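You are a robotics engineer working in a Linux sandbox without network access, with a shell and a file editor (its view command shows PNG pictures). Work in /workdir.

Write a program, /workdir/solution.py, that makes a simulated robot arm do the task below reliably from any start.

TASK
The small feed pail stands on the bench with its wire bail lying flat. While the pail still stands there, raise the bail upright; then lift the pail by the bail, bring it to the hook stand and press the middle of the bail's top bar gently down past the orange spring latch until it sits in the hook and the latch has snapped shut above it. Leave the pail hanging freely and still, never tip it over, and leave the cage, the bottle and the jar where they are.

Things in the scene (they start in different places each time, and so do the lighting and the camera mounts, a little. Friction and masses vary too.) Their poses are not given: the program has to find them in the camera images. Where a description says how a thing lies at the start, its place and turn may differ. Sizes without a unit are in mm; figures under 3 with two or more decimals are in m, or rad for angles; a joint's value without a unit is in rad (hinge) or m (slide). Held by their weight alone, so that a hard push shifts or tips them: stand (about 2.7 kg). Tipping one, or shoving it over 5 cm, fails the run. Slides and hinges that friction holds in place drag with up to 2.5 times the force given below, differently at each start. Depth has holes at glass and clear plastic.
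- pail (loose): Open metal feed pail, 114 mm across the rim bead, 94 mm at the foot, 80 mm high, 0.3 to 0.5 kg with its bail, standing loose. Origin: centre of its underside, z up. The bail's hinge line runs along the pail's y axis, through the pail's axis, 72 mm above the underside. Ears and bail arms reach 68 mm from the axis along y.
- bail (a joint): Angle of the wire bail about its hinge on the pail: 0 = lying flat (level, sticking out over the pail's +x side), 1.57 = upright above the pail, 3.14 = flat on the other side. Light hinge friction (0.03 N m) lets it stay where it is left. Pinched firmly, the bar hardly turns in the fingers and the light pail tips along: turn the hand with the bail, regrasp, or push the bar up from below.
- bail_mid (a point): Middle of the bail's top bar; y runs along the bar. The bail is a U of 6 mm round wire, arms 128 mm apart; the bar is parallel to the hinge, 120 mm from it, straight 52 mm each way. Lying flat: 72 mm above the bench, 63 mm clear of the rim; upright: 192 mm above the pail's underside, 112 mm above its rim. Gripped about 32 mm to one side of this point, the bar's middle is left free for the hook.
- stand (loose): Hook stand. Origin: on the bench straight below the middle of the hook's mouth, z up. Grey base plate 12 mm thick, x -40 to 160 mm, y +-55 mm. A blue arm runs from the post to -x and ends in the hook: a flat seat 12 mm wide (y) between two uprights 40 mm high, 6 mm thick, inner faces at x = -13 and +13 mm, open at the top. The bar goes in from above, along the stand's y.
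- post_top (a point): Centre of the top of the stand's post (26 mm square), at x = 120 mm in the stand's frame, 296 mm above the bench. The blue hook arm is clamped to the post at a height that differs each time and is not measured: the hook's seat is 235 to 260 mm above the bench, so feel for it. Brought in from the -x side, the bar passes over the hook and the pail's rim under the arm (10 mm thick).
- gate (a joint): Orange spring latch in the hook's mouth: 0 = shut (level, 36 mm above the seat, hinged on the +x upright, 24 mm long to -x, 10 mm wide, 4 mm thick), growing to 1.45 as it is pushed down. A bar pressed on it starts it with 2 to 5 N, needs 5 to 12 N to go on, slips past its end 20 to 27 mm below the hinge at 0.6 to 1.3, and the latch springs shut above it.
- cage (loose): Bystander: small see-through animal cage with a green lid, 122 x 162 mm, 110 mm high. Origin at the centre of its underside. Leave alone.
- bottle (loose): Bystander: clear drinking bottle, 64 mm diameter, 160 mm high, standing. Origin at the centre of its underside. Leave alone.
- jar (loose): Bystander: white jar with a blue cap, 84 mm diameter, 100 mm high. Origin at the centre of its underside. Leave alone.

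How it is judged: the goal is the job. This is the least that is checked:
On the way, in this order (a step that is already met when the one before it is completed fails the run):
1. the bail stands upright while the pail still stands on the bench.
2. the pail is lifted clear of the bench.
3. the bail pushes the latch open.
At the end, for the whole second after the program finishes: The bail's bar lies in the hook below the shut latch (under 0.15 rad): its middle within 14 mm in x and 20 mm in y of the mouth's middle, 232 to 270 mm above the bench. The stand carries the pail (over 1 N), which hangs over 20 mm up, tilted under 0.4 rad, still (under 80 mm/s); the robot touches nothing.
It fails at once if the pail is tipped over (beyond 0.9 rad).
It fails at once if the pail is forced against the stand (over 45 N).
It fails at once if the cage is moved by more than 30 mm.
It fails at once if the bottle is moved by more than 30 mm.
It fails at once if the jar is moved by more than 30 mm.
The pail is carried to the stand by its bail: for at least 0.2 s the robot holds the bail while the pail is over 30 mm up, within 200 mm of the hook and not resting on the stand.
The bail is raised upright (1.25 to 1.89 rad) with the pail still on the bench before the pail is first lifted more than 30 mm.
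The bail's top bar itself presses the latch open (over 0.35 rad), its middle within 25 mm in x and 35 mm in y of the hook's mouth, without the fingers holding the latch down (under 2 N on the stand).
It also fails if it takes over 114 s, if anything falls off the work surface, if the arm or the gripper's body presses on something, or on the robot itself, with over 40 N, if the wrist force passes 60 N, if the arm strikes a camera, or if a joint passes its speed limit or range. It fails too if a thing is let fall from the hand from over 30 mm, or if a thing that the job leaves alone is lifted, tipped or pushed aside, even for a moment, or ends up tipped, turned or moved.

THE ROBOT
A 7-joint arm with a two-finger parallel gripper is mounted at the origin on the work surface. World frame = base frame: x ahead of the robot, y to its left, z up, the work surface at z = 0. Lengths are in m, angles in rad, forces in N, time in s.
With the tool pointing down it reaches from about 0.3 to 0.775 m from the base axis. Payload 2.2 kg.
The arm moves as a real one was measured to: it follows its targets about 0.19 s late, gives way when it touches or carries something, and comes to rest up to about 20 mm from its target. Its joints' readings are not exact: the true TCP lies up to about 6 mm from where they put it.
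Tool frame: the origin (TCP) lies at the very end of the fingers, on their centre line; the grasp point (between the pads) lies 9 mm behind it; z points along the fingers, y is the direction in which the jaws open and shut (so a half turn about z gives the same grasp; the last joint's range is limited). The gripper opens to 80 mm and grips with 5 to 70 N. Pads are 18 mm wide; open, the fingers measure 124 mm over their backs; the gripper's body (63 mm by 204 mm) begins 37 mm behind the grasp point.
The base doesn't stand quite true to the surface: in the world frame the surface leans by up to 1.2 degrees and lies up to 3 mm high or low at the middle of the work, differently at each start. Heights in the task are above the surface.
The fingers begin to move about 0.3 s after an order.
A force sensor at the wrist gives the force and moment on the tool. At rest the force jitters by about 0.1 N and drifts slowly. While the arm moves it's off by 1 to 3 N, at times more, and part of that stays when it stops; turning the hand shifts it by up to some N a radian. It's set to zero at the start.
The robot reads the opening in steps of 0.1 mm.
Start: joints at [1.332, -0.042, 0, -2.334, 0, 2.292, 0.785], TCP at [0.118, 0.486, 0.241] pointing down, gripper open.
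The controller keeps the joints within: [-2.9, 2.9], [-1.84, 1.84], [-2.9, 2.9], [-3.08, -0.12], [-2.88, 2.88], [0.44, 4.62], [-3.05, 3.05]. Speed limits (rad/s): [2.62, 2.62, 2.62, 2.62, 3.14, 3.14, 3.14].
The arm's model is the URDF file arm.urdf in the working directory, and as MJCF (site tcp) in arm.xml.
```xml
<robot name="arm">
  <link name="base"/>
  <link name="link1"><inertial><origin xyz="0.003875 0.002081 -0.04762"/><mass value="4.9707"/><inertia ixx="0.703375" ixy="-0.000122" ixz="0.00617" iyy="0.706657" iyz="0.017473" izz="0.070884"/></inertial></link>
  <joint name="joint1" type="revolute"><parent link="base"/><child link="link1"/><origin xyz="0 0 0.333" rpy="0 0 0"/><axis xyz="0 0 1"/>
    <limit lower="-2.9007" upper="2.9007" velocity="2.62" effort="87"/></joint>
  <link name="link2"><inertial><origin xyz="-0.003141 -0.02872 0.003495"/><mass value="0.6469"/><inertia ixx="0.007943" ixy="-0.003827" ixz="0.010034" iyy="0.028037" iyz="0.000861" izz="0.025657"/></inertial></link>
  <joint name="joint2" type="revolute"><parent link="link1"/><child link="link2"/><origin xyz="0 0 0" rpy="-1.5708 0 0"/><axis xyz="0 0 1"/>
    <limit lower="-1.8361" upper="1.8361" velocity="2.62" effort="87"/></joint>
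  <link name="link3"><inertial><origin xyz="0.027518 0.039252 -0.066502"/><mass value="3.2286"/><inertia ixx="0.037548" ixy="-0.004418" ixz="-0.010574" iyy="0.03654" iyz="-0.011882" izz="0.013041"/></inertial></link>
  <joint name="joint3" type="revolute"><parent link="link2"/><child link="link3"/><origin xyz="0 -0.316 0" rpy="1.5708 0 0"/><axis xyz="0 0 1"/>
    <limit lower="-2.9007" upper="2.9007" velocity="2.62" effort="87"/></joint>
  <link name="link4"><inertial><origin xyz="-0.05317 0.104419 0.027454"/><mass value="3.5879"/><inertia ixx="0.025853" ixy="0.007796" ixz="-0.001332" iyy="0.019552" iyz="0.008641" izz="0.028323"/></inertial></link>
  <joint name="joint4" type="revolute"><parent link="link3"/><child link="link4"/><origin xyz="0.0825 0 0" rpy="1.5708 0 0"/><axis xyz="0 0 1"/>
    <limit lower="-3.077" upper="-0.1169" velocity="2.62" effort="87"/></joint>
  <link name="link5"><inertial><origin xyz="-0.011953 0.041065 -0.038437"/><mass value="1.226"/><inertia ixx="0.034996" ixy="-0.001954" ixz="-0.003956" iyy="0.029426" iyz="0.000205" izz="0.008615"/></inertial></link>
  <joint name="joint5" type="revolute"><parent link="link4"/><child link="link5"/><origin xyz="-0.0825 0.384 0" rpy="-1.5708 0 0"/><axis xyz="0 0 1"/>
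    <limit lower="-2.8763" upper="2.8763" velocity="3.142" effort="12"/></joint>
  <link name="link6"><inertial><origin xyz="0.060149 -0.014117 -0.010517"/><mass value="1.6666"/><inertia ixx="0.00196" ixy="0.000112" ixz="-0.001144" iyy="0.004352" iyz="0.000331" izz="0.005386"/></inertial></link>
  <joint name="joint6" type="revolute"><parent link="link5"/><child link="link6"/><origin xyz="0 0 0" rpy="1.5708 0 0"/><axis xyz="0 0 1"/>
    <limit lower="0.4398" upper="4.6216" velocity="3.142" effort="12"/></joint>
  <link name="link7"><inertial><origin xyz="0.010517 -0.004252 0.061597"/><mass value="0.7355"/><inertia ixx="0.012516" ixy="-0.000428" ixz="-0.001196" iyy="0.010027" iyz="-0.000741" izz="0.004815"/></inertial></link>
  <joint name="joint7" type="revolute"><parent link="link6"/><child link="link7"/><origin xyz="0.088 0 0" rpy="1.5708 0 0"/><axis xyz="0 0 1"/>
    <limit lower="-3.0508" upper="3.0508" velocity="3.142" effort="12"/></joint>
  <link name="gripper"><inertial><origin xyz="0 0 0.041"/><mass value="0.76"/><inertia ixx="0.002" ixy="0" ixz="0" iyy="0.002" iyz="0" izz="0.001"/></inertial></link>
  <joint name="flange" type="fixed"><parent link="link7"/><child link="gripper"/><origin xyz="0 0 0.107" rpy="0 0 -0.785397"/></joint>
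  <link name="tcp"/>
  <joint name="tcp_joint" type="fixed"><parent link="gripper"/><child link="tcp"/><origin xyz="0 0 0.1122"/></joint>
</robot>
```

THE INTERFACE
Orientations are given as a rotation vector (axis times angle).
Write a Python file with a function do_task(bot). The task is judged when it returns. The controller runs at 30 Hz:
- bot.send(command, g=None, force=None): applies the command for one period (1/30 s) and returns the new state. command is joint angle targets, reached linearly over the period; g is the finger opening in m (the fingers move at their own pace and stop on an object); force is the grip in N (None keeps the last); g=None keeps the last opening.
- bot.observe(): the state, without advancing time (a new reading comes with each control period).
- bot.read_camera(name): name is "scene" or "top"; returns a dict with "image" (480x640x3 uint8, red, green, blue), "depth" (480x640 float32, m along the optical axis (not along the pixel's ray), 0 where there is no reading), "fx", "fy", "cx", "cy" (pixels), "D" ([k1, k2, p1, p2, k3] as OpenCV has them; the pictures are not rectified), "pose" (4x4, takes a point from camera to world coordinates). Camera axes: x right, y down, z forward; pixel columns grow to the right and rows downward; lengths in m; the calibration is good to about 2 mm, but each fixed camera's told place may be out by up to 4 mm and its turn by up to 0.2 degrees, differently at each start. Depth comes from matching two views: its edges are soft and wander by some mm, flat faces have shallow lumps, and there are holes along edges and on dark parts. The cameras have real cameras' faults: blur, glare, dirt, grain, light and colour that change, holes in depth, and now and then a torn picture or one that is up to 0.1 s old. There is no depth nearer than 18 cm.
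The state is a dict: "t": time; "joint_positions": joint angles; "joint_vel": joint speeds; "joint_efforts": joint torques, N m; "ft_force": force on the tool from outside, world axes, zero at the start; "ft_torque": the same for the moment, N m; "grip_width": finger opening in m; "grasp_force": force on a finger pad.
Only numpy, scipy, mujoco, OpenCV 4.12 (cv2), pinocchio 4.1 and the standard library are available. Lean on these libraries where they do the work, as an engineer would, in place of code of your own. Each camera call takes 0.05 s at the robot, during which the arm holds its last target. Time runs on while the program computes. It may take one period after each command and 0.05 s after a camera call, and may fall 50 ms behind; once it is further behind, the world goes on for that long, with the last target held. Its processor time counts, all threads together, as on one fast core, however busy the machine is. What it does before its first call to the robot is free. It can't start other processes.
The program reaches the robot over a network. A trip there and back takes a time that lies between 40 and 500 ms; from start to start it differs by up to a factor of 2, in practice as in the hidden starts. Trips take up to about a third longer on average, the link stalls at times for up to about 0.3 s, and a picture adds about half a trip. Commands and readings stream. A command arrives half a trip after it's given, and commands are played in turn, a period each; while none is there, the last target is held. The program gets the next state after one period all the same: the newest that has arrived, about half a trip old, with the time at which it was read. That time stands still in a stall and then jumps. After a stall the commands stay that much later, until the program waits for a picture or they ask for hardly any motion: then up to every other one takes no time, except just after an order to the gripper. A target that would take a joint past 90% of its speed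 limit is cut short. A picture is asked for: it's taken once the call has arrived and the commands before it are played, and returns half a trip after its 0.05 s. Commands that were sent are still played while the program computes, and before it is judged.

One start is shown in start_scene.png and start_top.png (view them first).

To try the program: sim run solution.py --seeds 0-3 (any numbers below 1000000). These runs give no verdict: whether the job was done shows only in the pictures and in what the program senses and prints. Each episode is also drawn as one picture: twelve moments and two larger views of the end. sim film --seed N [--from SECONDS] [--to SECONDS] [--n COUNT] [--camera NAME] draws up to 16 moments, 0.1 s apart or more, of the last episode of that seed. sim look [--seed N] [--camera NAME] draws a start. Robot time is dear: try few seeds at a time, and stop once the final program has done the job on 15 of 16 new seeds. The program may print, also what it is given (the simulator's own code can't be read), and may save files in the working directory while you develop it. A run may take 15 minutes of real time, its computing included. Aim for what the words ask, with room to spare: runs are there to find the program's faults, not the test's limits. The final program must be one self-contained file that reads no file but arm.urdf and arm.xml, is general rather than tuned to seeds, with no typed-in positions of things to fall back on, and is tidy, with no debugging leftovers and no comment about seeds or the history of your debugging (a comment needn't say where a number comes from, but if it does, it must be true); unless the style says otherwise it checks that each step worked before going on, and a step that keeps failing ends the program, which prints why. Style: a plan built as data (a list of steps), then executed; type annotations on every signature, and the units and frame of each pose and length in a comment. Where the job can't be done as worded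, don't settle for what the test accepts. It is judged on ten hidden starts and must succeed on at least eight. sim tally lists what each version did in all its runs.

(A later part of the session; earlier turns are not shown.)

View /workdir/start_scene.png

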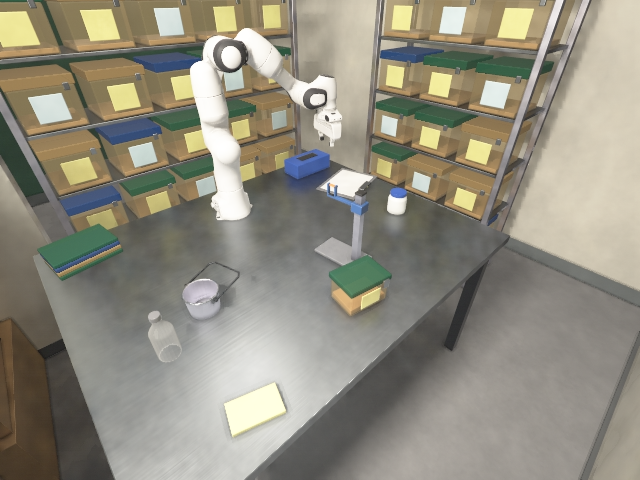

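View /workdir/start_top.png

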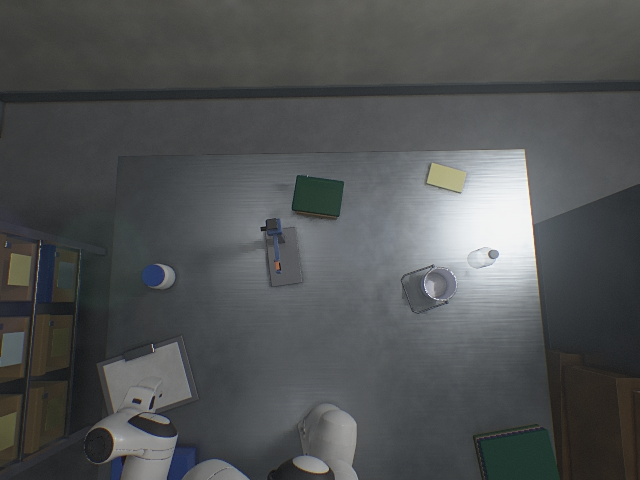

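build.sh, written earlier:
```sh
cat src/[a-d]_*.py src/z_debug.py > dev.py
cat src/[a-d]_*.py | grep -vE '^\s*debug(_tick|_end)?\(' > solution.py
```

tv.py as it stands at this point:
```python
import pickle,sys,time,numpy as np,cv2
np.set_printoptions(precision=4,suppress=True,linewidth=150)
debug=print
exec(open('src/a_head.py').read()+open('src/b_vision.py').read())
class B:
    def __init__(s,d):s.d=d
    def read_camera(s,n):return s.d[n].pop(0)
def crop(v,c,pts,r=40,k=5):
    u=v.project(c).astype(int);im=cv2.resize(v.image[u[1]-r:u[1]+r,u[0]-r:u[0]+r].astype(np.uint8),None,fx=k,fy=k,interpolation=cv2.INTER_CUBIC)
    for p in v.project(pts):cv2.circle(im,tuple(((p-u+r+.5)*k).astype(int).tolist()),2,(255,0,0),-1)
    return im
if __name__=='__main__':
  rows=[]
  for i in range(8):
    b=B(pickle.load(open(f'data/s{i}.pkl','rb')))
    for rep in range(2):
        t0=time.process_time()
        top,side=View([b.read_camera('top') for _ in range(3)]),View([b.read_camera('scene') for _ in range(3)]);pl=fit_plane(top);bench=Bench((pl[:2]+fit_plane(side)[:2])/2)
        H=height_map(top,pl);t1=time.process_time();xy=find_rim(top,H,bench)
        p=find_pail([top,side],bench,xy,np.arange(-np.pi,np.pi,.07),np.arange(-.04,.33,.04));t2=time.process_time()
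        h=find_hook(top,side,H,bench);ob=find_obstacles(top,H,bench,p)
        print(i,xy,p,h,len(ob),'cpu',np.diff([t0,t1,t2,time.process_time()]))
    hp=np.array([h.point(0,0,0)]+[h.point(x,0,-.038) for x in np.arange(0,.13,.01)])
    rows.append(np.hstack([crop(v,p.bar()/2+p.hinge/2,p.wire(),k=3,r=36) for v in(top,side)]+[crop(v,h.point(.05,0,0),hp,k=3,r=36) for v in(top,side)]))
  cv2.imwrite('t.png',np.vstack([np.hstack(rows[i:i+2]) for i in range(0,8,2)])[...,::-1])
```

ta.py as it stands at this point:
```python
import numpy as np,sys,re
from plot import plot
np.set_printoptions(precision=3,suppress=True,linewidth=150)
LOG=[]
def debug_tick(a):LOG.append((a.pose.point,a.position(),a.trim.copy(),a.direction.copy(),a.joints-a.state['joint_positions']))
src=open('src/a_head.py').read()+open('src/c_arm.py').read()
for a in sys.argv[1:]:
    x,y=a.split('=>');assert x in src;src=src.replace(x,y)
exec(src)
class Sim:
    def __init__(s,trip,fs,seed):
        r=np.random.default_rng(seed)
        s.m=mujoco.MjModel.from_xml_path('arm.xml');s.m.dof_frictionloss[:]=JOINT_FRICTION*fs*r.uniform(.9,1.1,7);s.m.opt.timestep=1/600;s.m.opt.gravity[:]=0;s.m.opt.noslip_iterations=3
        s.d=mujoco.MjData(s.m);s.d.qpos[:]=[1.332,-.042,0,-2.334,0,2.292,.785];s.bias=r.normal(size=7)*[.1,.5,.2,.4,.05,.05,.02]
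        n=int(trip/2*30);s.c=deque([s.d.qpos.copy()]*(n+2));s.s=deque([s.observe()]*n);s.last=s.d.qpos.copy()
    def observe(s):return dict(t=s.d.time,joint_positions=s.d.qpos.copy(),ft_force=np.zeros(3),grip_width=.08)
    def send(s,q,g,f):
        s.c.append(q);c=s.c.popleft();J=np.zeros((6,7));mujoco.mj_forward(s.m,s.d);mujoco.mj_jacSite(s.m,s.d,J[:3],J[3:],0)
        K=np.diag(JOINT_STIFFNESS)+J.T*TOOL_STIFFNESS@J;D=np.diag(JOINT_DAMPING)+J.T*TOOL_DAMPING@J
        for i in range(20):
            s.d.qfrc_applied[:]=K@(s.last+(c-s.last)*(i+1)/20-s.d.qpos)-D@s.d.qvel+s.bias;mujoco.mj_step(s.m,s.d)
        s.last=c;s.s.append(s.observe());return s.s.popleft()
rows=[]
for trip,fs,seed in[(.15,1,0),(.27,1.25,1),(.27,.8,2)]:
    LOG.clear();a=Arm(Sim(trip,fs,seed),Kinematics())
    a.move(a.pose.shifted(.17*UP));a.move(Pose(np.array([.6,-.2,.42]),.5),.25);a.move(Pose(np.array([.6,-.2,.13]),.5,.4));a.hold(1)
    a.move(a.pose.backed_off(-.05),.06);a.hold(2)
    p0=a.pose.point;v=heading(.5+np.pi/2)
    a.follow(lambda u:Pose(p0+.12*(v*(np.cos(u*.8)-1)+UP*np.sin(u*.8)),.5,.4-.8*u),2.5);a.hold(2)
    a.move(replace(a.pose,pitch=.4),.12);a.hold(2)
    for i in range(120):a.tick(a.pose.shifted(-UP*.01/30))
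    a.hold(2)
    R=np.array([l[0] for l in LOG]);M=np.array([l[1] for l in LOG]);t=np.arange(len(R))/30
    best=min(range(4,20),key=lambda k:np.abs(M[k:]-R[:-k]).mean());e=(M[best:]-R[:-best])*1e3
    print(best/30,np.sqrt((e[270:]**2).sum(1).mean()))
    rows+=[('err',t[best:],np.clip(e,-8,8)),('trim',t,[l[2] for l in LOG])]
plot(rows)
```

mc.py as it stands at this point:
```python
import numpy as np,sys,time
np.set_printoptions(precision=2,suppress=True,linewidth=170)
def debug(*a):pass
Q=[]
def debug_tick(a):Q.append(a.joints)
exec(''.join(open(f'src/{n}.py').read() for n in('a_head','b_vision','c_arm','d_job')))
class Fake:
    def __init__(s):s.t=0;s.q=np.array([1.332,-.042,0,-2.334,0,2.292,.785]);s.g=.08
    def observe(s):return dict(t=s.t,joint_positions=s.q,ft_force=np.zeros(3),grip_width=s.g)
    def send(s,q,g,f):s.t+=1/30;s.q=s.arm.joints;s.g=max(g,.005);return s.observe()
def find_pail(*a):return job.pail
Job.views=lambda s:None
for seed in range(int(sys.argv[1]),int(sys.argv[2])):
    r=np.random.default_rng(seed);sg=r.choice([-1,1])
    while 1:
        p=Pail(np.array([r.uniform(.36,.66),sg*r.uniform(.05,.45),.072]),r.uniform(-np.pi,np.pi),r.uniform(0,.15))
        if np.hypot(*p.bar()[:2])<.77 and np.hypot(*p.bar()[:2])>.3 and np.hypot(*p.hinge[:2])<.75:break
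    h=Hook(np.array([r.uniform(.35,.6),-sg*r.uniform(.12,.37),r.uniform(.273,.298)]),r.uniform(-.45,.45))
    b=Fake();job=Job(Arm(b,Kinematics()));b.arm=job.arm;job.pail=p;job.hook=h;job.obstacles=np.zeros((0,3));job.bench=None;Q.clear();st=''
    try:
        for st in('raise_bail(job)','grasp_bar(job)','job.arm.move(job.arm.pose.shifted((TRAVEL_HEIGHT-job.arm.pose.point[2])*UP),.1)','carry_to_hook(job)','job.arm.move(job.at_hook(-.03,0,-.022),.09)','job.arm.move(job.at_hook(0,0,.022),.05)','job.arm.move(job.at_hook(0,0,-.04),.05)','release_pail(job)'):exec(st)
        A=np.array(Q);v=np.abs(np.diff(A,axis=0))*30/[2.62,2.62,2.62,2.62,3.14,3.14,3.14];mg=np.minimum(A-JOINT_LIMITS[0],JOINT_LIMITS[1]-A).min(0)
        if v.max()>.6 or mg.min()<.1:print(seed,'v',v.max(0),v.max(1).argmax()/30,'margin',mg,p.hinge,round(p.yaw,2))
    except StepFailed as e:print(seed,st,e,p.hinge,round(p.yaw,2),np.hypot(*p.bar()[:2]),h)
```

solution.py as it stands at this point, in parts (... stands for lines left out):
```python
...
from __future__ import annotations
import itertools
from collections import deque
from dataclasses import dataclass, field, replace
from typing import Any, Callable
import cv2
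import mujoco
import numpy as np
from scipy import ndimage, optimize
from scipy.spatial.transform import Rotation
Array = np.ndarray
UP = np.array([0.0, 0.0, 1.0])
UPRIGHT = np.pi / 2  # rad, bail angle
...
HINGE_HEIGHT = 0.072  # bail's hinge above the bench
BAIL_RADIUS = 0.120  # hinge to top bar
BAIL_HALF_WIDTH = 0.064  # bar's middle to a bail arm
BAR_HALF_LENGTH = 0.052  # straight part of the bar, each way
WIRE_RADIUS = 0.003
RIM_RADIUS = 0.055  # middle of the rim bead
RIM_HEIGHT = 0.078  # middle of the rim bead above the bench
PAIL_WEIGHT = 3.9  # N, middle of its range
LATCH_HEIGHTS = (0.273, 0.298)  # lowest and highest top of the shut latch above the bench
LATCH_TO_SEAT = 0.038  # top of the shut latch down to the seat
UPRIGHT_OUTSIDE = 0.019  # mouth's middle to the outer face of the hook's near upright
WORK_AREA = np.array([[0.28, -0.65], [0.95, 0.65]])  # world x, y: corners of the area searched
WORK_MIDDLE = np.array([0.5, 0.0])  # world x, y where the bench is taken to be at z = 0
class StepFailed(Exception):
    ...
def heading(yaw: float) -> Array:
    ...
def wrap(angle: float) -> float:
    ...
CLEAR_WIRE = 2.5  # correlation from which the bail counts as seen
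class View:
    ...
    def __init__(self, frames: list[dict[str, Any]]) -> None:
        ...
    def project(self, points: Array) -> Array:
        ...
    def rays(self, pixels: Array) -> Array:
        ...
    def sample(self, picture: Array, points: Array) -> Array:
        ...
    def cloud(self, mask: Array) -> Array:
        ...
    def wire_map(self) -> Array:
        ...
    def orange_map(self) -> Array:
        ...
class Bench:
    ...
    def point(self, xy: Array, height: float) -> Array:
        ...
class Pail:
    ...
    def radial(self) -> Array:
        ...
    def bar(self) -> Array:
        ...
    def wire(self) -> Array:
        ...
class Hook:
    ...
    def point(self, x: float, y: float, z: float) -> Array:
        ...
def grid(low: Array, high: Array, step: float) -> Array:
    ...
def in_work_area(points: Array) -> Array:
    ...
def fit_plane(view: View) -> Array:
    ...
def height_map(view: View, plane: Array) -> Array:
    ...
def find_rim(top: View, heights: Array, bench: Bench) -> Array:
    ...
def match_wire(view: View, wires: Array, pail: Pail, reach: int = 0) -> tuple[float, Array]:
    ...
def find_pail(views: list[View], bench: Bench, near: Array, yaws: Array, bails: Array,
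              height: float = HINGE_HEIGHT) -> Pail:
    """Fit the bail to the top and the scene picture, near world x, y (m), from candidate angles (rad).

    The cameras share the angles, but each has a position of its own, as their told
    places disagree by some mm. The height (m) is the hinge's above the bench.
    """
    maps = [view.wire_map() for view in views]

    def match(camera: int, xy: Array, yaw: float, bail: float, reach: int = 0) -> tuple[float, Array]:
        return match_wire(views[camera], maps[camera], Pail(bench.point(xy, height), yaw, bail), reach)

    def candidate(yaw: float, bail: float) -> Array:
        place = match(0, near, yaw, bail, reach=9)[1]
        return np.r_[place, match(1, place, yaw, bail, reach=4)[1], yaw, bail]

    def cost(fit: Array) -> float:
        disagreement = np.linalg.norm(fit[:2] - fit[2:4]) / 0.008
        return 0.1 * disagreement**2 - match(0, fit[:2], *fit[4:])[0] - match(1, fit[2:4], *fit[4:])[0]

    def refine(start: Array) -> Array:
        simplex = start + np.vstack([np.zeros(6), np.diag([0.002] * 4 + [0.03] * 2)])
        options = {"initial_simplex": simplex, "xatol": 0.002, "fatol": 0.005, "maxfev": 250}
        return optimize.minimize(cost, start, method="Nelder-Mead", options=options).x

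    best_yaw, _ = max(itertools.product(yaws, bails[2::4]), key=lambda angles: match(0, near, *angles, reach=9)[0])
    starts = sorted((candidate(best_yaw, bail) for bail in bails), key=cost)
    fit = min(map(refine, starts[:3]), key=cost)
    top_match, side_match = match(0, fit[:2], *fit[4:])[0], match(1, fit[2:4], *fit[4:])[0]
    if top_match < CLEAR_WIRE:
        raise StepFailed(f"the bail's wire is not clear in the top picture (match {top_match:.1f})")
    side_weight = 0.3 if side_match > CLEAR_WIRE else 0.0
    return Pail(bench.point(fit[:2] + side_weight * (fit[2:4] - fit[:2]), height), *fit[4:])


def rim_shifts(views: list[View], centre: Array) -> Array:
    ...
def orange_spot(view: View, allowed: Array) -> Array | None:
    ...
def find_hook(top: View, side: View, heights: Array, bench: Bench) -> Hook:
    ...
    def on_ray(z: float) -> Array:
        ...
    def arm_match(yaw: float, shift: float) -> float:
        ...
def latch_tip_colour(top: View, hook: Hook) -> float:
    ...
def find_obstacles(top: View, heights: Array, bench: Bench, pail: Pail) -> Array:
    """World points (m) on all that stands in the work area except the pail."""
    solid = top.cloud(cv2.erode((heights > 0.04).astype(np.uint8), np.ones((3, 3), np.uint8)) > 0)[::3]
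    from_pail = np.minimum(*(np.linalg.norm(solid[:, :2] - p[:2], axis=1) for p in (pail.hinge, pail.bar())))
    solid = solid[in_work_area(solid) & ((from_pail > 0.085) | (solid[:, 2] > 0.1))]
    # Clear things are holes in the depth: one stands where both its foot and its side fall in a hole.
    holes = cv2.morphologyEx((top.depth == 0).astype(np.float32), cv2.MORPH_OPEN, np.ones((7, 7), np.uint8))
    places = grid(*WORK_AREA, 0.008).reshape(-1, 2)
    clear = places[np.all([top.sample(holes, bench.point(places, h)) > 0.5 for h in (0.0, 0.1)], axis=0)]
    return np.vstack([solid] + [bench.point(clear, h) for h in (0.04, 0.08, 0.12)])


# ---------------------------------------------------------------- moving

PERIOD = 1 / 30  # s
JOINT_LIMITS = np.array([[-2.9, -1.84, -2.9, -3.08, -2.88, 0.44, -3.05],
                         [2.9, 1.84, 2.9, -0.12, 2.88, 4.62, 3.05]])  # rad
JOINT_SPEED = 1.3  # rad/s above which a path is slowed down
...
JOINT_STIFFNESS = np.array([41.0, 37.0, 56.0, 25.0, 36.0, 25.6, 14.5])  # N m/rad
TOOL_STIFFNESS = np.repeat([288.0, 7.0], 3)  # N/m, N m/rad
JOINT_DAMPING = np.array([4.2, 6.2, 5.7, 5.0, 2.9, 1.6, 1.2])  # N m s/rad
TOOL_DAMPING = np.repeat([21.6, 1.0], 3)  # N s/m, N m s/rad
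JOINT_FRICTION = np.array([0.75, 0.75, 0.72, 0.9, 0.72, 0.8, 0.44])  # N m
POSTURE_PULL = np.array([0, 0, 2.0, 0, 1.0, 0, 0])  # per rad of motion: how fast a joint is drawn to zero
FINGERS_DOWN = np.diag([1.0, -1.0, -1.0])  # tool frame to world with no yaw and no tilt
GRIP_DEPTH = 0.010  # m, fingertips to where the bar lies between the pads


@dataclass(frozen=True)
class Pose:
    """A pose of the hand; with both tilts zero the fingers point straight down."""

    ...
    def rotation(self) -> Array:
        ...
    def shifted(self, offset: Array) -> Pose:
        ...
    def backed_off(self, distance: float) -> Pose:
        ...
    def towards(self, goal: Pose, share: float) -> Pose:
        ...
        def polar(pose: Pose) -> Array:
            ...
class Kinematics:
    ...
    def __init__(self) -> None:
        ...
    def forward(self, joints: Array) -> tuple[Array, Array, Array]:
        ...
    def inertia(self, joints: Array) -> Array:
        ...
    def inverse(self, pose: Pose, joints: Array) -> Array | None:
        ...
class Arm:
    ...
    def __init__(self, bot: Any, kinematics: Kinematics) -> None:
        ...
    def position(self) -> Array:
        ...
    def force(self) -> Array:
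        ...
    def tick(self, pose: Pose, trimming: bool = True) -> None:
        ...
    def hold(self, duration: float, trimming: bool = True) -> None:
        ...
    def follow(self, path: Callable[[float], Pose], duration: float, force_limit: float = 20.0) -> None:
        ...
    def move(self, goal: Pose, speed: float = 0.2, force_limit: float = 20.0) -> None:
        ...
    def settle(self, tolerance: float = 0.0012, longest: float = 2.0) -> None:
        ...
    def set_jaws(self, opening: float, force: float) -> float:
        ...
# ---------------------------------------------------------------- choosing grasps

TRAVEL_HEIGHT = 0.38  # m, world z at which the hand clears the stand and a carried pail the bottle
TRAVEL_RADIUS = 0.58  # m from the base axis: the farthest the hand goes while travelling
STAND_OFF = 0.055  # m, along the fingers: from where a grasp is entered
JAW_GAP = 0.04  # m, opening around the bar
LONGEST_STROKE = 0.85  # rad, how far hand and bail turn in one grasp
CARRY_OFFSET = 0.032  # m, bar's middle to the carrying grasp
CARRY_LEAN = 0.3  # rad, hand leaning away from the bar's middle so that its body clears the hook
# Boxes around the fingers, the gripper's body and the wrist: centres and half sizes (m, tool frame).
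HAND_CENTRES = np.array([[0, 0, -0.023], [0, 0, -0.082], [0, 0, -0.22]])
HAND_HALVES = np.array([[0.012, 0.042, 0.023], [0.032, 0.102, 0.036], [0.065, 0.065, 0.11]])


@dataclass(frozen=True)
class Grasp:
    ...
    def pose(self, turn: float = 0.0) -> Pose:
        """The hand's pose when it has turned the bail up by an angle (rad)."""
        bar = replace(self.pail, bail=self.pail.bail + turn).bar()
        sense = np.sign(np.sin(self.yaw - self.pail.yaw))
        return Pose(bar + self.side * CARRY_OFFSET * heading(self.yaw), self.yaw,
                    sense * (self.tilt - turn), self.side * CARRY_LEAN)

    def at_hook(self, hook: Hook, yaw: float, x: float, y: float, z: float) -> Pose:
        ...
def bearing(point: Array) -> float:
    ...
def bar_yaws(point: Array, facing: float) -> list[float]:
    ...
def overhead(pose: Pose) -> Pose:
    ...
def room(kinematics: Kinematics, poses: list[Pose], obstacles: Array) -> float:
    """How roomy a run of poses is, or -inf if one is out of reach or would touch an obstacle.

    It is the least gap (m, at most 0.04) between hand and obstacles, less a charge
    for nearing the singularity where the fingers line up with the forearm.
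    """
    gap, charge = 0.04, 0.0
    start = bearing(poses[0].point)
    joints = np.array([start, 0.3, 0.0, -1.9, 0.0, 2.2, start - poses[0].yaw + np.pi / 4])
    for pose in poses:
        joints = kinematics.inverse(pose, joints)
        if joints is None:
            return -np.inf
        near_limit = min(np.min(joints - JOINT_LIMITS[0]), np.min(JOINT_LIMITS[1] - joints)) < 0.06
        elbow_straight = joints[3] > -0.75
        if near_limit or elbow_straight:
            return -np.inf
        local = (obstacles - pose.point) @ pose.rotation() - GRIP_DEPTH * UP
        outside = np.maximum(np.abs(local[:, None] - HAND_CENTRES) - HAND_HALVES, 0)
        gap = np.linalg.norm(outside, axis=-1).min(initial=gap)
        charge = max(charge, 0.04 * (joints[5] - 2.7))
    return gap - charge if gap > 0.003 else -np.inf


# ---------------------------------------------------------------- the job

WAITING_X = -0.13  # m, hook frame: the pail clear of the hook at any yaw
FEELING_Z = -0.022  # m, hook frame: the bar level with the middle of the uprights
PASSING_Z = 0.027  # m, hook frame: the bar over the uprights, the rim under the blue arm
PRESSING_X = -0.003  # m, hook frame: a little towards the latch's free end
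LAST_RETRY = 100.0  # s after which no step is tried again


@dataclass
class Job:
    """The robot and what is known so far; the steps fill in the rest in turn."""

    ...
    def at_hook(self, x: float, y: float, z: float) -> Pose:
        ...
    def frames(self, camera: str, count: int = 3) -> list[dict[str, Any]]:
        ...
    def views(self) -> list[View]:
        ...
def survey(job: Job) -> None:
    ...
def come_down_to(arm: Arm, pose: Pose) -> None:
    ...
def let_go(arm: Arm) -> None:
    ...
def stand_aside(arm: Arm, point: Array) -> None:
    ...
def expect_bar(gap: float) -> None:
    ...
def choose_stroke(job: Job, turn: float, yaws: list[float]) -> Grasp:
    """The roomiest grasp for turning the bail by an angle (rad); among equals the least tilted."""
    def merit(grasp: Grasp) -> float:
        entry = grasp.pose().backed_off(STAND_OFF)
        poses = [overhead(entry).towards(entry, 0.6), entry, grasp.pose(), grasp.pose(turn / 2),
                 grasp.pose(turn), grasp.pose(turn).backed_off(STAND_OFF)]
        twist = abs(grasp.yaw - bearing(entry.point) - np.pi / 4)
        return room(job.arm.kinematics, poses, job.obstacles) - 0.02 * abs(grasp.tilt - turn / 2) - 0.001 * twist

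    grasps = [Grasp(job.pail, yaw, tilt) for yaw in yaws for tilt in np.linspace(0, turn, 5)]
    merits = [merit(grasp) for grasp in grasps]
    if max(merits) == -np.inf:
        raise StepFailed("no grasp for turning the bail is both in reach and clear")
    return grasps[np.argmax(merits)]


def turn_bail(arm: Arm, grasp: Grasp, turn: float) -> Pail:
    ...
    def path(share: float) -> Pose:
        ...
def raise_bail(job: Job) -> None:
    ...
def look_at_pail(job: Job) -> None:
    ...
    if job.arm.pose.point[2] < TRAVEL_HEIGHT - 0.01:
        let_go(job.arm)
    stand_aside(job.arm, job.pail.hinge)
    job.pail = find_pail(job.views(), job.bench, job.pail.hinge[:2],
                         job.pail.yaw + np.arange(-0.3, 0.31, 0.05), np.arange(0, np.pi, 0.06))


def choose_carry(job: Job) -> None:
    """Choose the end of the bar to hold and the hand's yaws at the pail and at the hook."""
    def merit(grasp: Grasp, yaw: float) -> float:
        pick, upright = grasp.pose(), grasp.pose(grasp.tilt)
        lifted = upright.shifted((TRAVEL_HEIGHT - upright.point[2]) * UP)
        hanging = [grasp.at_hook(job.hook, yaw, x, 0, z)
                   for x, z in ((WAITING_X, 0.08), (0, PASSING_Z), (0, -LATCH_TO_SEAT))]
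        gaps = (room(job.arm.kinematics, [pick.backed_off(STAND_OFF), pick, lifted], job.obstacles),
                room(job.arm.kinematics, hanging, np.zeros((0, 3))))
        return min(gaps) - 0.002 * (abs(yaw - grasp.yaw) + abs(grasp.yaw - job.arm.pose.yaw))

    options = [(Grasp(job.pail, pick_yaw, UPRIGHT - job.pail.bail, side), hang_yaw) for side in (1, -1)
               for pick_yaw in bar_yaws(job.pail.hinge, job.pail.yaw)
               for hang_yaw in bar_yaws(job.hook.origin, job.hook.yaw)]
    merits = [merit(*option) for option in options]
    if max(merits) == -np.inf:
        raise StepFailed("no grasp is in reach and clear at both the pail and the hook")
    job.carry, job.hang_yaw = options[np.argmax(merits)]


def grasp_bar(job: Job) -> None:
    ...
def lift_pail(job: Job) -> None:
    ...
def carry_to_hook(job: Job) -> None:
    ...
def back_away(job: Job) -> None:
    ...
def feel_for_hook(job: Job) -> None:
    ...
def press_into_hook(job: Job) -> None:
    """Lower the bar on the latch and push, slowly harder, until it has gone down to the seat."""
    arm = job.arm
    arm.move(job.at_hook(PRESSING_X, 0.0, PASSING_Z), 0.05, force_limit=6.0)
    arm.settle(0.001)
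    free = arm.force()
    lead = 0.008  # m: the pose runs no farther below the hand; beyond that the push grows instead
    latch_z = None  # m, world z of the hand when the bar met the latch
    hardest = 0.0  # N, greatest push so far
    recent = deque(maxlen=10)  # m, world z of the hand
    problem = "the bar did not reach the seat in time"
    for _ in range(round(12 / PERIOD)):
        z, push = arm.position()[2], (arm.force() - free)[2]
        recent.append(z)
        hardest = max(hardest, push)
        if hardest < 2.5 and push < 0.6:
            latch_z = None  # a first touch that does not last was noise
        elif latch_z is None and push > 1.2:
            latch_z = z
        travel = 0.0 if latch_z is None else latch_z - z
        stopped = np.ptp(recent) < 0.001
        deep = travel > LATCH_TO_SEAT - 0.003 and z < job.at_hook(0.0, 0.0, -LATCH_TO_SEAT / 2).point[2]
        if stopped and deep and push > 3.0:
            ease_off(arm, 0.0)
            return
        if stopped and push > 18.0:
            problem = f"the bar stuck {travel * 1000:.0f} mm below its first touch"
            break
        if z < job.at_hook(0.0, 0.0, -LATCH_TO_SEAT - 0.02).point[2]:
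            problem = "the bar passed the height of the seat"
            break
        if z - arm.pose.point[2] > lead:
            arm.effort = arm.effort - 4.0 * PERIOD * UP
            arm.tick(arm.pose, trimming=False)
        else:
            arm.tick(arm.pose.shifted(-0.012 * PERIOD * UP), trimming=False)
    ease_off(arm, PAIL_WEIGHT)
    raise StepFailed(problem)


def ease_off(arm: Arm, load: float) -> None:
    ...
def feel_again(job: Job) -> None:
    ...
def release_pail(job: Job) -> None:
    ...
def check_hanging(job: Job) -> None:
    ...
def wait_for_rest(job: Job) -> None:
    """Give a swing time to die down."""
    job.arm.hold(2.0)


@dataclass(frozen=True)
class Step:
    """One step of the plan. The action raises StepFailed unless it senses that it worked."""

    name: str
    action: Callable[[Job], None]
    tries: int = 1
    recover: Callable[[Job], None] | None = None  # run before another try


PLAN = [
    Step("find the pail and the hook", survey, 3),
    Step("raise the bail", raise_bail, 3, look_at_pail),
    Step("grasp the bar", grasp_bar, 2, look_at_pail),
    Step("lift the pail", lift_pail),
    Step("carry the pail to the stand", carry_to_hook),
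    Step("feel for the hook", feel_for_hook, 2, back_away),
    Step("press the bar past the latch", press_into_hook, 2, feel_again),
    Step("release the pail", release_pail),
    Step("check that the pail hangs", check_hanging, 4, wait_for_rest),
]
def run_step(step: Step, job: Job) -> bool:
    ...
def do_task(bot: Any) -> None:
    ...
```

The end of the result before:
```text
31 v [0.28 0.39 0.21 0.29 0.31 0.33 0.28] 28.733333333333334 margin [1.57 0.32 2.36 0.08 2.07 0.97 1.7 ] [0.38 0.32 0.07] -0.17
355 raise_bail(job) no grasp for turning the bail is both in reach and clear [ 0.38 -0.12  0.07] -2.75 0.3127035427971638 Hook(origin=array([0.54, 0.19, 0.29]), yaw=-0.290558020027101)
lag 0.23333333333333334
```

```bash
cd /workdir; sed -i 's/JOINT_LIMITS\[1\] - joints)) < 0.1/JOINT_LIMITS[1] - joints)) < 0.06/' src/d_job.py; python mc.py 355 356; sh build.sh; cp dev.py fault.py; cat >> fault.py <<'E'

def bad_feel(job):
    feel_for_hook(job); job.hook=replace(job.hook,origin=job.hook.point(-0.013,0,0))
PLAN[5]=replace(PLAN[5],action=bad_feel)
E
sim run fault.py --seeds 12 | tail -16
```

```text
355 v [0.36 0.27 0.16 0.22 0.17 0.3  0.2 ] 2.3 margin [1.57 1.   2.56 0.08 2.45 1.18 1.05] [ 0.38 -0.12  0.07] -2.75
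    -- feel for the hook 39.6833
    touch 0.0064 -0.0112
    -- press the bar past the latch 47.9167
    press the bar past the latch, try 1 of 2: the bar stuck 3 mm below its first touch
    touch 0.013 -0.0051
    seated 7.5776 0.0386 3.1542 0.0065 [-0.0047  0.0024 -0.029 ]
    -- release the pail 75.9167
    -- check that the pail hangs 82.1833
    orange 71.6611 73.9435
    pail fit [ 0.386  -0.1504  0.387  -0.1525 -0.3183  1.5788] 8.1671 7.9664
    hang -0.0029 0.0051 [[0.0, 0.0, 0.0, 0.0, 0.0], [0.0, 0.0, 0.0, 0.0, 0.0]]
    The latch is shut, the bar's middle is (-3, 5) mm from the hook's and the pail swings 0.0 mm each way.
    Done.
    log 0.36373
seed 12 drawn, picture: /workdir/pics/film_25_12.png
1 run
```

```bash
cd /workdir; grep -n -i "debug\|seed" solution.py; awk 'length>120' solution.py; md5sum solution.py; sim run solution.py --seeds 100-107
```

```text
a2e3738da6efb21e5b3ce66767eb44da  solution.py
seed 100: ran (69.29 s, 1.42 s of it while the program computed)
  peaks (forces smoothed over 0.04 s; joint_speed as a share of its limit): {'wrist_N': 5.42, 'joint_speed': 0.43}
  printed:
    The latch is shut, the bar's middle is (-6, -4) mm from the hook's and the pail swings 0.0 mm each way.
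    Done.
seed 101: ran (70.16 s, 1.24 s of it while the program computed)
  peaks (forces smoothed over 0.04 s; joint_speed as a share of its limit): {'wrist_N': 5.36, 'joint_speed': 0.39}
  printed:
    The latch is shut, the bar's middle is (-3, 7) mm from the hook's and the pail swings 0.5 mm each way.
    Done.
seed 102: ran (71.37 s, 1.42 s of it while the program computed)
  peaks (forces smoothed over 0.04 s; joint_speed as a share of its limit): {'wrist_N': 5.28, 'joint_speed': 0.35}
  printed:
    The latch is shut, the bar's middle is (-5, -2) mm from the hook's and the pail swings 0.0 mm each way.
    Done.
seed 103: ran (12.54 s, 1.07 s of it while the program computed)
  peaks (forces smoothed over 0.04 s; joint_speed as a share of its limit): {'wrist_N': 2.44, 'joint_speed': 0.26}
  printed:
    raise the bail, try 1 of 3: no grasp for turning the bail is both in reach and clear
    raise the bail, try 2 of 3: no grasp for turning the bail is both in reach and clear
    raise the bail, try 3 of 3: no grasp for turning the bail is both in reach and clear
    Stopped: the step 'raise the bail' failed.
seed 104: ran (71.49 s, 1.14 s of it while the program computed)
  peaks (forces smoothed over 0.04 s; joint_speed as a share of its limit): {'wrist_N': 5.19, 'joint_speed': 0.29}
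  printed:
    The latch is shut, the bar's middle is (-5, 6) mm from the hook's and the pail swings 1.6 mm each way.
    Done.
seed 105: ran (75.18 s, 1.34 s of it while the program computed)
  peaks (forces smoothed over 0.04 s; joint_speed as a share of its limit): {'wrist_N': 5.51, 'joint_speed': 0.33}
  printed:
    The latch is shut, the bar's middle is (-5, 8) mm from the hook's and the pail swings 0.0 mm each way.
    Done.
seed 106: ran (69.25 s, 1.48 s of it while the program computed)
  peaks (forces smoothed over 0.04 s; joint_speed as a share of its limit): {'wrist_N': 5.35, 'joint_speed': 0.44}
  printed:
    The latch is shut, the bar's middle is (-4, -0) mm from the hook's and the pail swings 0.0 mm each way.
    Done.
seed 107: ran (67.53 s, 1.43 s of it while the program computed)
  peaks (forces smoothed over 0.04 s; joint_speed as a share of its limit): {'wrist_N': 5.34, 'joint_speed': 0.31}
  printed:
    The latch is shut, the bar's middle is (-6, -1) mm from the hook's and the pail swings 0.0 mm each way.
    Done.
seed 100 drawn, picture: /workdir/pics/film_33_100.png
seed 101 drawn, picture: /workdir/pics/film_33_101.png
seed 102 drawn, picture: /workdir/pics/film_33_102.png
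seed 103 drawn, picture: /workdir/pics/film_33_103.png
seed 104 drawn, picture: /workdir/pics/film_33_104.png
seed 105 drawn, picture: /workdir/pics/film_33_105.png
seed 106 drawn, picture: /workdir/pics/film_33_106.png
seed 107 drawn, picture: /workdir/pics/film_33_107.png
8 run
```

```bash
cd /workdir; sim run dev.py --seeds 103
```

View /workdir/pics/film_33_103.png

```text
seed 103: ran (12.76 s, 1.25 s of it while the program computed)
  peaks (forces smoothed over 0.04 s; joint_speed as a share of its limit): {'wrist_N': 2.42, 'joint_speed': 0.26}
  printed:
    -- find the pail and the hook 0.0
    rim 0.903 0.2975
    pail fit [ 0.5458  0.2152  0.5417  0.2051 -0.7357 -0.0757] 9.6795 4.9291
    arm 0.1584 [0.1254 0.0005] -0.1425
    Pail(hinge=array([0.5446, 0.2122, 0.073 ]), yaw=-0.7357160247955468, bail=-0.07567345400320413) Hook(origin=array([ 0.4706, -0.2041,  0.2847]), yaw=0.12535444142714405)
    -- raise the bail 0.0
    strokes [-inf -inf -inf -inf -inf]
    raise the bail, try 1 of 3: no grasp for turning the bail is both in reach and clear
    pail fit [ 0.5458  0.2153  0.5415  0.2048 -0.7363 -0.0733] 10.3073 5.2658
    strokes [-inf -inf -inf -inf -inf]
    raise the bail, try 2 of 3: no grasp for turning the bail is both in reach and clear
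    pail fit [ 0.5459  0.2153  0.5414  0.2048 -0.7356 -0.0744] 10.3401 5.2595
    strokes [-inf -inf -inf -inf -inf]
    raise the bail, try 3 of 3: no grasp for turning the bail is both in reach and clear
    Stopped: the step 'raise the bail' failed.
    log 0.37005
seed 103 drawn, picture: /workdir/pics/film_34_103.png
1 run
```

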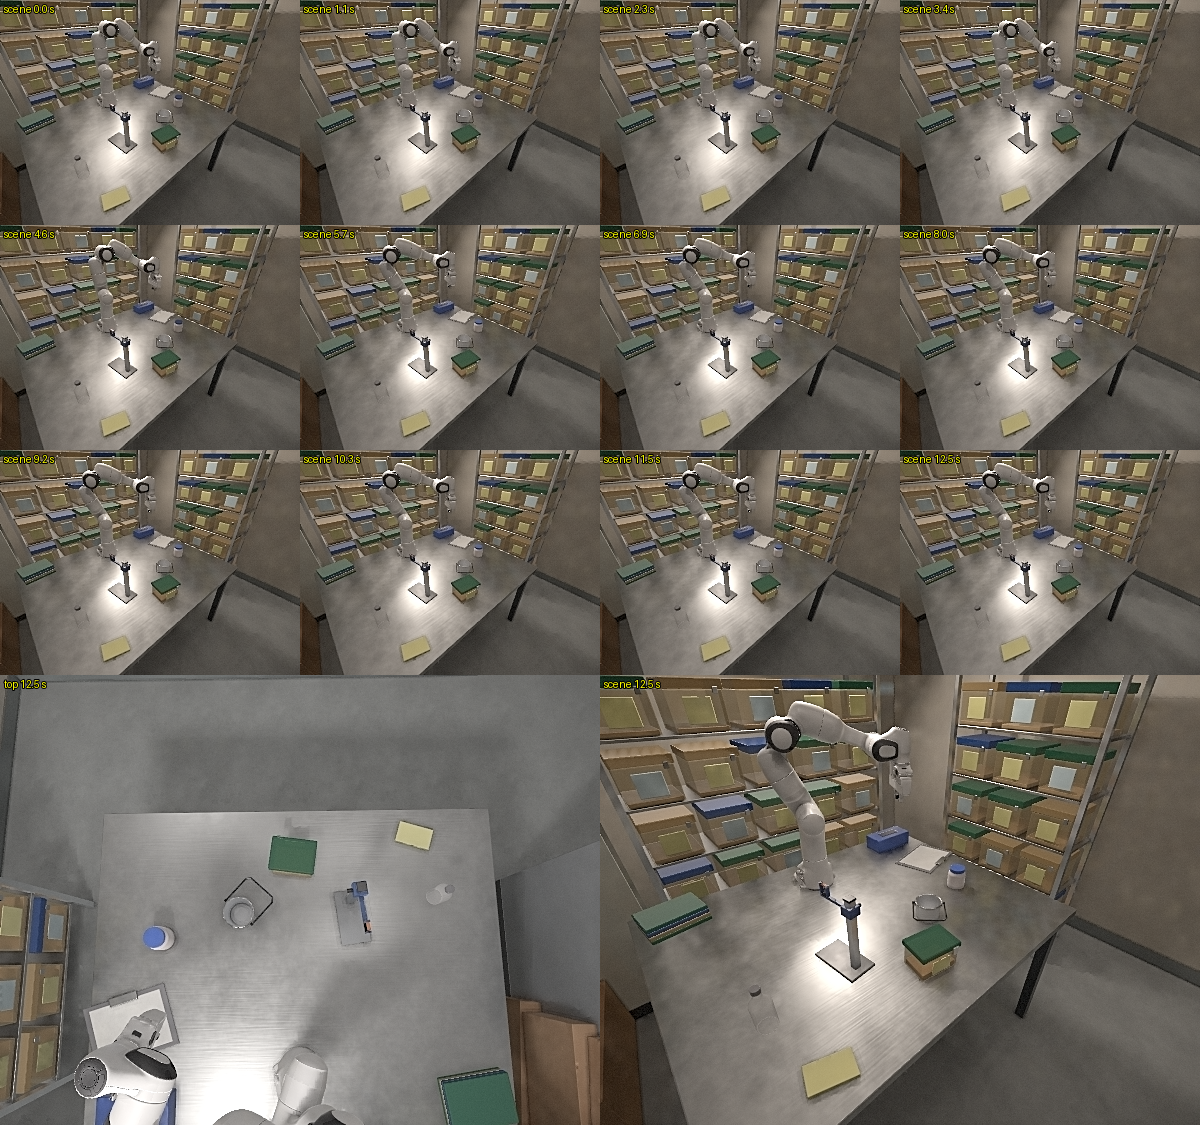

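```bash
cd /workdir; cat > v5.py <<'E'
from tv import *
import tv
L,P=pickle.load(open('data/r0.37005.pkl','rb'))
F=[dict(f,depth=f['depth'].astype(np.float32)) for n,t,f in P[:6]];top,side=View(F[:3]),View(F[3:])
pl=fit_plane(top);bench=Bench((pl[:2]+fit_plane(side)[:2])/2);H=height_map(top,pl);print(pl,fit_plane(side))
p=find_pail([top,side],bench,find_rim(top,H,bench),np.arange(-np.pi,np.pi,.07),np.arange(-.04,.3,.04));h=find_hook(top,side,H,bench)
for b in np.arange(-.12,.13,.03):
    q=replace(p,bail=b);print(round(b,2),match_wire(top,top.wire_map(),q,5),match_wire(side,side.wire_map(),q,6))
u=side.project(h.origin).astype(int);print(side.orange_map()[u[1]-6:u[1]+7,u[0]-6:u[0]+7].astype(int))
cv2.imwrite('t.png',np.hstack([crop(v,p.bar()/2+p.hinge/2,p.wire(),r=32,k=8) for v in(top,side)]+[crop(side,h.origin,h.origin[None],r=32,k=8)])[...,::-1])
E
python v5.py
```

View /workdir/t.png

```text
[ 0.0109  0.005  -0.0089] [ 0.0094  0.0001 -0.0071]
rim 0.902823086911804 0.29796972157055346
pail fit [ 0.5458  0.2153  0.5416  0.2051 -0.7355 -0.0761] 9.680708 4.928755
arm 0.15840734641019516 [0.1253 0.0005] -0.1425131857395172
-0.12 (9.351240158081055, array([0.548 , 0.2156])) (4.733437538146973, array([0.5353, 0.2111]))
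-0.09 (9.37038516998291, array([0.5446, 0.2155])) (4.90504264831543, array([0.5397, 0.2065]))
-0.06 (9.58796501159668, array([0.5446, 0.2155])) (4.9552321434021, array([0.544, 0.202]))
-0.03 (9.683138847351074, array([0.5446, 0.2155])) (4.878951549530029, array([0.5483, 0.1975]))
0.0 (9.675168991088867, array([0.5446, 0.2155])) (4.869981288909912, array([0.5483, 0.1975]))
0.03 (9.583722114562988, array([0.5446, 0.2155])) (4.857362270355225, array([0.5526, 0.193 ]))
0.06 (9.428092956542969, array([0.5446, 0.2155])) (4.702908992767334, array([0.5569, 0.1885]))
0.09 (9.22138500213623, array([0.5446, 0.2155])) (4.511369705200195, array([0.5611, 0.1841]))
0.12 (8.973419189453125, array([0.5446, 0.2155])) (4.3292012214660645, array([0.5653, 0.1797]))
[[ 21  22  21  22  22  22  22  22  22  23  23  23  22]
 [ 21  21  22  22  22  22  22  22  22  23  23  23  23]
 [ 21  22  21  22  22  22  22  22  23  23  23  23  23]
 [ 19  21  22  22  22  23  23  23  22  23  23  23  23]
 [ 15  20  23  23  23  23  23  23  23  22  24  23  23]
 [ 18  21  24  24  24  24  23  23  23  23  23  23  22]
 [ 36  17   8  19  23  23  23  23  23  23  23  21  19]
 [ 44  30  10   9   9  17  21  21  21  21  21  18  18]
 [ 29  39  40  20   9   7   8   9  16  19  18  18  20]
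 [  2  20  32  38  31   5  12  13  14  17  19  21  21]
 [-15  -7  13  24  25  18  13  10  10  16  20  20  21]
 [-19 -17  -2  12  16  14   8  -6  -2  14  19  19  17]
 [-18 -18  -8   8  11   6 -13 -22 -10  13  17  16  14]]
```

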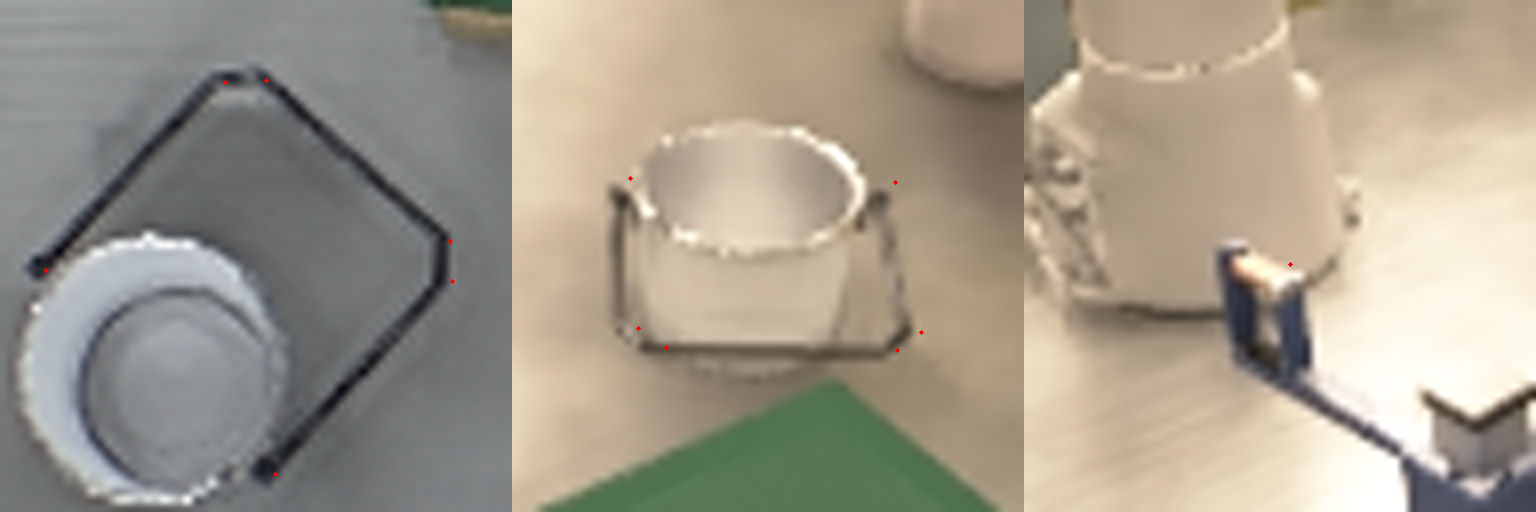

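```bash
cd /workdir; python - <<'E'
s=open('src/b_vision.py').read()
s=s.replace("height), *fit[4:])\n\n\ndef rim_shifts","height), fit[4], max(fit[5], 0.0))\n\n\ndef rim_shifts")
a=s.index("    # Clear things are holes")
s=s[:a]+'''    # Clear things are holes in the depth: one stands where both its foot and its side fall in a hole.
    # The wide hole is the cage, the narrow one the bottle.
    holes, wide = (cv2.morphologyEx((top.depth == 0).astype(np.float32), cv2.MORPH_OPEN, np.ones((size, size)))
                   for size in (7, 25))
    places = grid(*WORK_AREA, 0.006).reshape(-1, 2)
    clear = places[np.all([top.sample(holes, bench.point(places, h)) > 0.5 for h in (0.0, 0.1)], axis=0)]
    narrow = clear[top.sample(ndimage.maximum_filter(wide, 15), bench.point(clear, 0.1)) == 0]
    return np.vstack([solid, bench.point(narrow, 0.14)] + [bench.point(clear, h) for h in (0.05, 0.08, 0.11)])


'''
open('src/b_vision.py','w').write(s)
s=open('src/d_job.py').read()
s=s.replace('''by an angle (rad); among equals the least tilted."""''','''by an angle (rad); among equals the most central and upright."""''')
s=s.replace('''        return room(job.arm.kinematics, poses, job.obstacles) - 0.02 * abs(grasp.tilt - turn / 2) - 0.001 * twist

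    grasps = [Grasp(job.pail, yaw, tilt) for yaw in yaws for tilt in np.linspace(0, turn, 5)]
''','''        awkwardness = 0.02 * abs(grasp.tilt - turn / 2) + 0.01 * abs(grasp.side) + 0.001 * twist
        return room(job.arm.kinematics, poses, job.obstacles) - awkwardness

    grasps = [Grasp(job.pail, yaw, tilt, side)
              for yaw in yaws for tilt in np.linspace(0, turn, 5) for side in (0, 1, -1)]
    grasps += [Grasp(job.pail, yaw, -BACK_TILT) for yaw in yaws]
''')
s=s.replace("CARRY_OFFSET","SIDE_OFFSET").replace("CARRY_LEAN","SIDE_LEAN").replace("bar's middle to the carrying grasp","bar's middle to an off-centre grasp")
s=s.replace("SIDE_OFFSET = ","BACK_TILT = 0.25  # rad, how far the hand may tilt over the pail with its body still above the rim\nSIDE_OFFSET = ",1)
s=s.replace("PASSING_Z = 0.027","PASSING_Z = 0.031").replace("-LATCH_TO_SEAT / 2).point","-LATCH_TO_SEAT + HEIGHT_DOUBT).point").replace("-LATCH_TO_SEAT - 0.02)","-LATCH_TO_SEAT - HEIGHT_DOUBT)")
s=s.replace("LAST_RETRY =","HEIGHT_DOUBT = 0.025  # m, how far the seat may be from where it is expected\nLAST_RETRY =",1)
s=s.replace("gap > 0.003","gap > 0.005")
s=s.replace('''def choose_carry(''','''def aim_deeper(job: Job) -> None:
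    """Measure the pail again and aim a little lower, in case the fingers closed above the bar."""
    look_at_pail(job)
    job.pail = replace(job.pail, hinge=job.pail.hinge - 0.004 * UP)


def choose_carry(''').replace("3, look_at_pail)","3, aim_deeper)").replace("2, look_at_pail)","2, aim_deeper)")
open('src/d_job.py','w').write(s)
s=open('src/c_arm.py').read()
s=s.replace("GRIP_DEPTH = 0.010","GRIP_DEPTH = 0.011")
open('src/c_arm.py','w').write(s)
E
sh build.sh; awk 'length>120' solution.py
cat > mc2.py <<'E'
import numpy as np,pickle,glob,time
def debug(*a):
    global M
    if a[0]=='strokes':M=a[1]
def debug_tick(a):pass
exec(''.join(open(f'src/{n}.py').read() for n in('a_head','b_vision','c_arm','d_job')))
class Fake:
    def __init__(s,P):s.P=P
    def observe(s):return dict(t=0,joint_positions=np.array([1.332,-.042,0,-2.334,0,2.292,.785]))
    def read_camera(s,n):f=s.P.pop(0)[2];return dict(f,depth=f['depth'].astype(np.float32))
for fn in sorted(glob.glob('data/r*.pkl')):
    job=Job(Arm(Fake(pickle.load(open(fn,'rb'))[1]),Kinematics()));survey(job);p0=job.pail;out=[]
    for dy in np.arange(0,6.2,np.pi/6):
        job.pail=p=replace(p0,yaw=p0.yaw+dy);t0=time.process_time()
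        if np.hypot(*p.bar()[:2])>.77:out.append('   far   ');continue
        near=np.linalg.norm(job.obstacles[:,:2]-p.bar()[:2],axis=1).min()
        try:g=choose_stroke(job,(UPRIGHT-p.bail)/2,bar_yaws(p.bar(),p.yaw));out.append('%3d/%+.1f%s'%(M.max()*1e3,g.tilt,' s'[abs(g.side)]))
        except StepFailed:out.append(' X(%3d)  '%(near*1e3))
    print(fn[6:13],*out,len(job.obstacles),(job.obstacles[:,2]>.13).sum(),'%.2f'%(time.process_time()-t0))
E
OMP_NUM_THREADS=1 python mc2.py
```

```text
0.34689  39/+0.4   24/+0.2    3/+0.0   24/+0.2    9/-0.2    2/+0.4s  39/+0.4   32/+0.0   31/+0.0   30/+0.0   38/+0.4   35/+0.4  2007 125 0.09
0.35733  38/+0.4   39/+0.4   38/+0.4   30/+0.0   28/+0.0   31/+0.5   39/+0.4   39/+0.4   20/-0.2  -23/-0.2   25/+0.4s  35/+0.4  2076 157 0.21
0.35868  30/+0.0   31/+0.6   39/+0.4   39/+0.4   39/+0.4   21/+0.2   18/+0.2   X( 42)     0/-0.2   35/+0.2   37/+0.4   31/+0.0  1933 128 0.06
0.36373  33/+0.5   33/+0.5   35/+0.4   38/+0.4   39/+0.4   31/+0.4   27/-0.2   28/+0.4s  37/+0.4   39/+0.4   39/+0.4   35/+0.5  1952 102 0.07
0.36748  28/+0.2   34/+0.2   18/+0.4s  X(  1)      far       far       far       far     34/+0.2   39/+0.4   39/+0.4   31/+0.2  2014 119 0.10
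0.37005   0/-0.2   25/+0.2s  14/+0.2   32/+0.4   38/+0.4   35/+0.2   39/+0.4   31/+0.6   27/+0.0   28/+0.4s  38/+0.4   35/+0.2  1978 114 0.15
0.37230  34/+0.2   27/+0.2   28/+0.4s  37/+0.4   26/+0.4   20/-0.2     far       far       far     26/+0.0   26/-0.2   26/-0.2  2030 139 0.20
0.37838  33/+0.4   38/+0.4   38/+0.4   39/+0.4   30/+0.6   27/+0.0   29/+0.6   38/+0.4   18/+0.4s  26/+0.2s  34/+0.4   15/+0.2  2112 148 0.15
0.38043  38/+0.4   32/+0.0   31/+0.0   31/+0.0   39/+0.4   -6/+0.4s  22/+0.0s  24/+0.2   21/+0.2   28/+0.2   31/+0.0   39/+0.4  1992 114 0.18
0.38663  38/+0.4   39/+0.4   32/+0.4   27/+0.4s  28/+0.4s  36/+0.4   32/+0.2   35/+0.2  -21/-0.2   27/+0.4s  35/+0.6   36/+0.4  2027 123 0.18
0.39025  34/+0.2   39/+0.4   39/+0.4     far       far       far       far     35/+0.2   39/+0.4   39/+0.4   31/+0.2   29/+0.2  2020 116 0.20
0.40376  32/+0.6   33/+0.2   34/+0.2   36/+0.4   29/+0.4s  28/+0.4s  34/+0.4   39/+0.4   39/+0.4   35/+0.6   33/+0.6   32/+0.6  1973 125 0.19
0.41812  29/+0.2   38/+0.4   39/+0.4   35/+0.4   32/+0.0   31/+0.0   33/+0.4   39/+0.4   19/+0.7s  -6/+0.0s  21/+0.2   21/+0.2  2002 104 0.19
0.42018  37/+0.4   32/+0.4   28/+0.4   24/+0.2s  25/+0.0   38/+0.4   39/+0.4   30/+0.4   26/-0.2   28/+0.4   38/+0.4   39/+0.4  2024 118 0.14
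```

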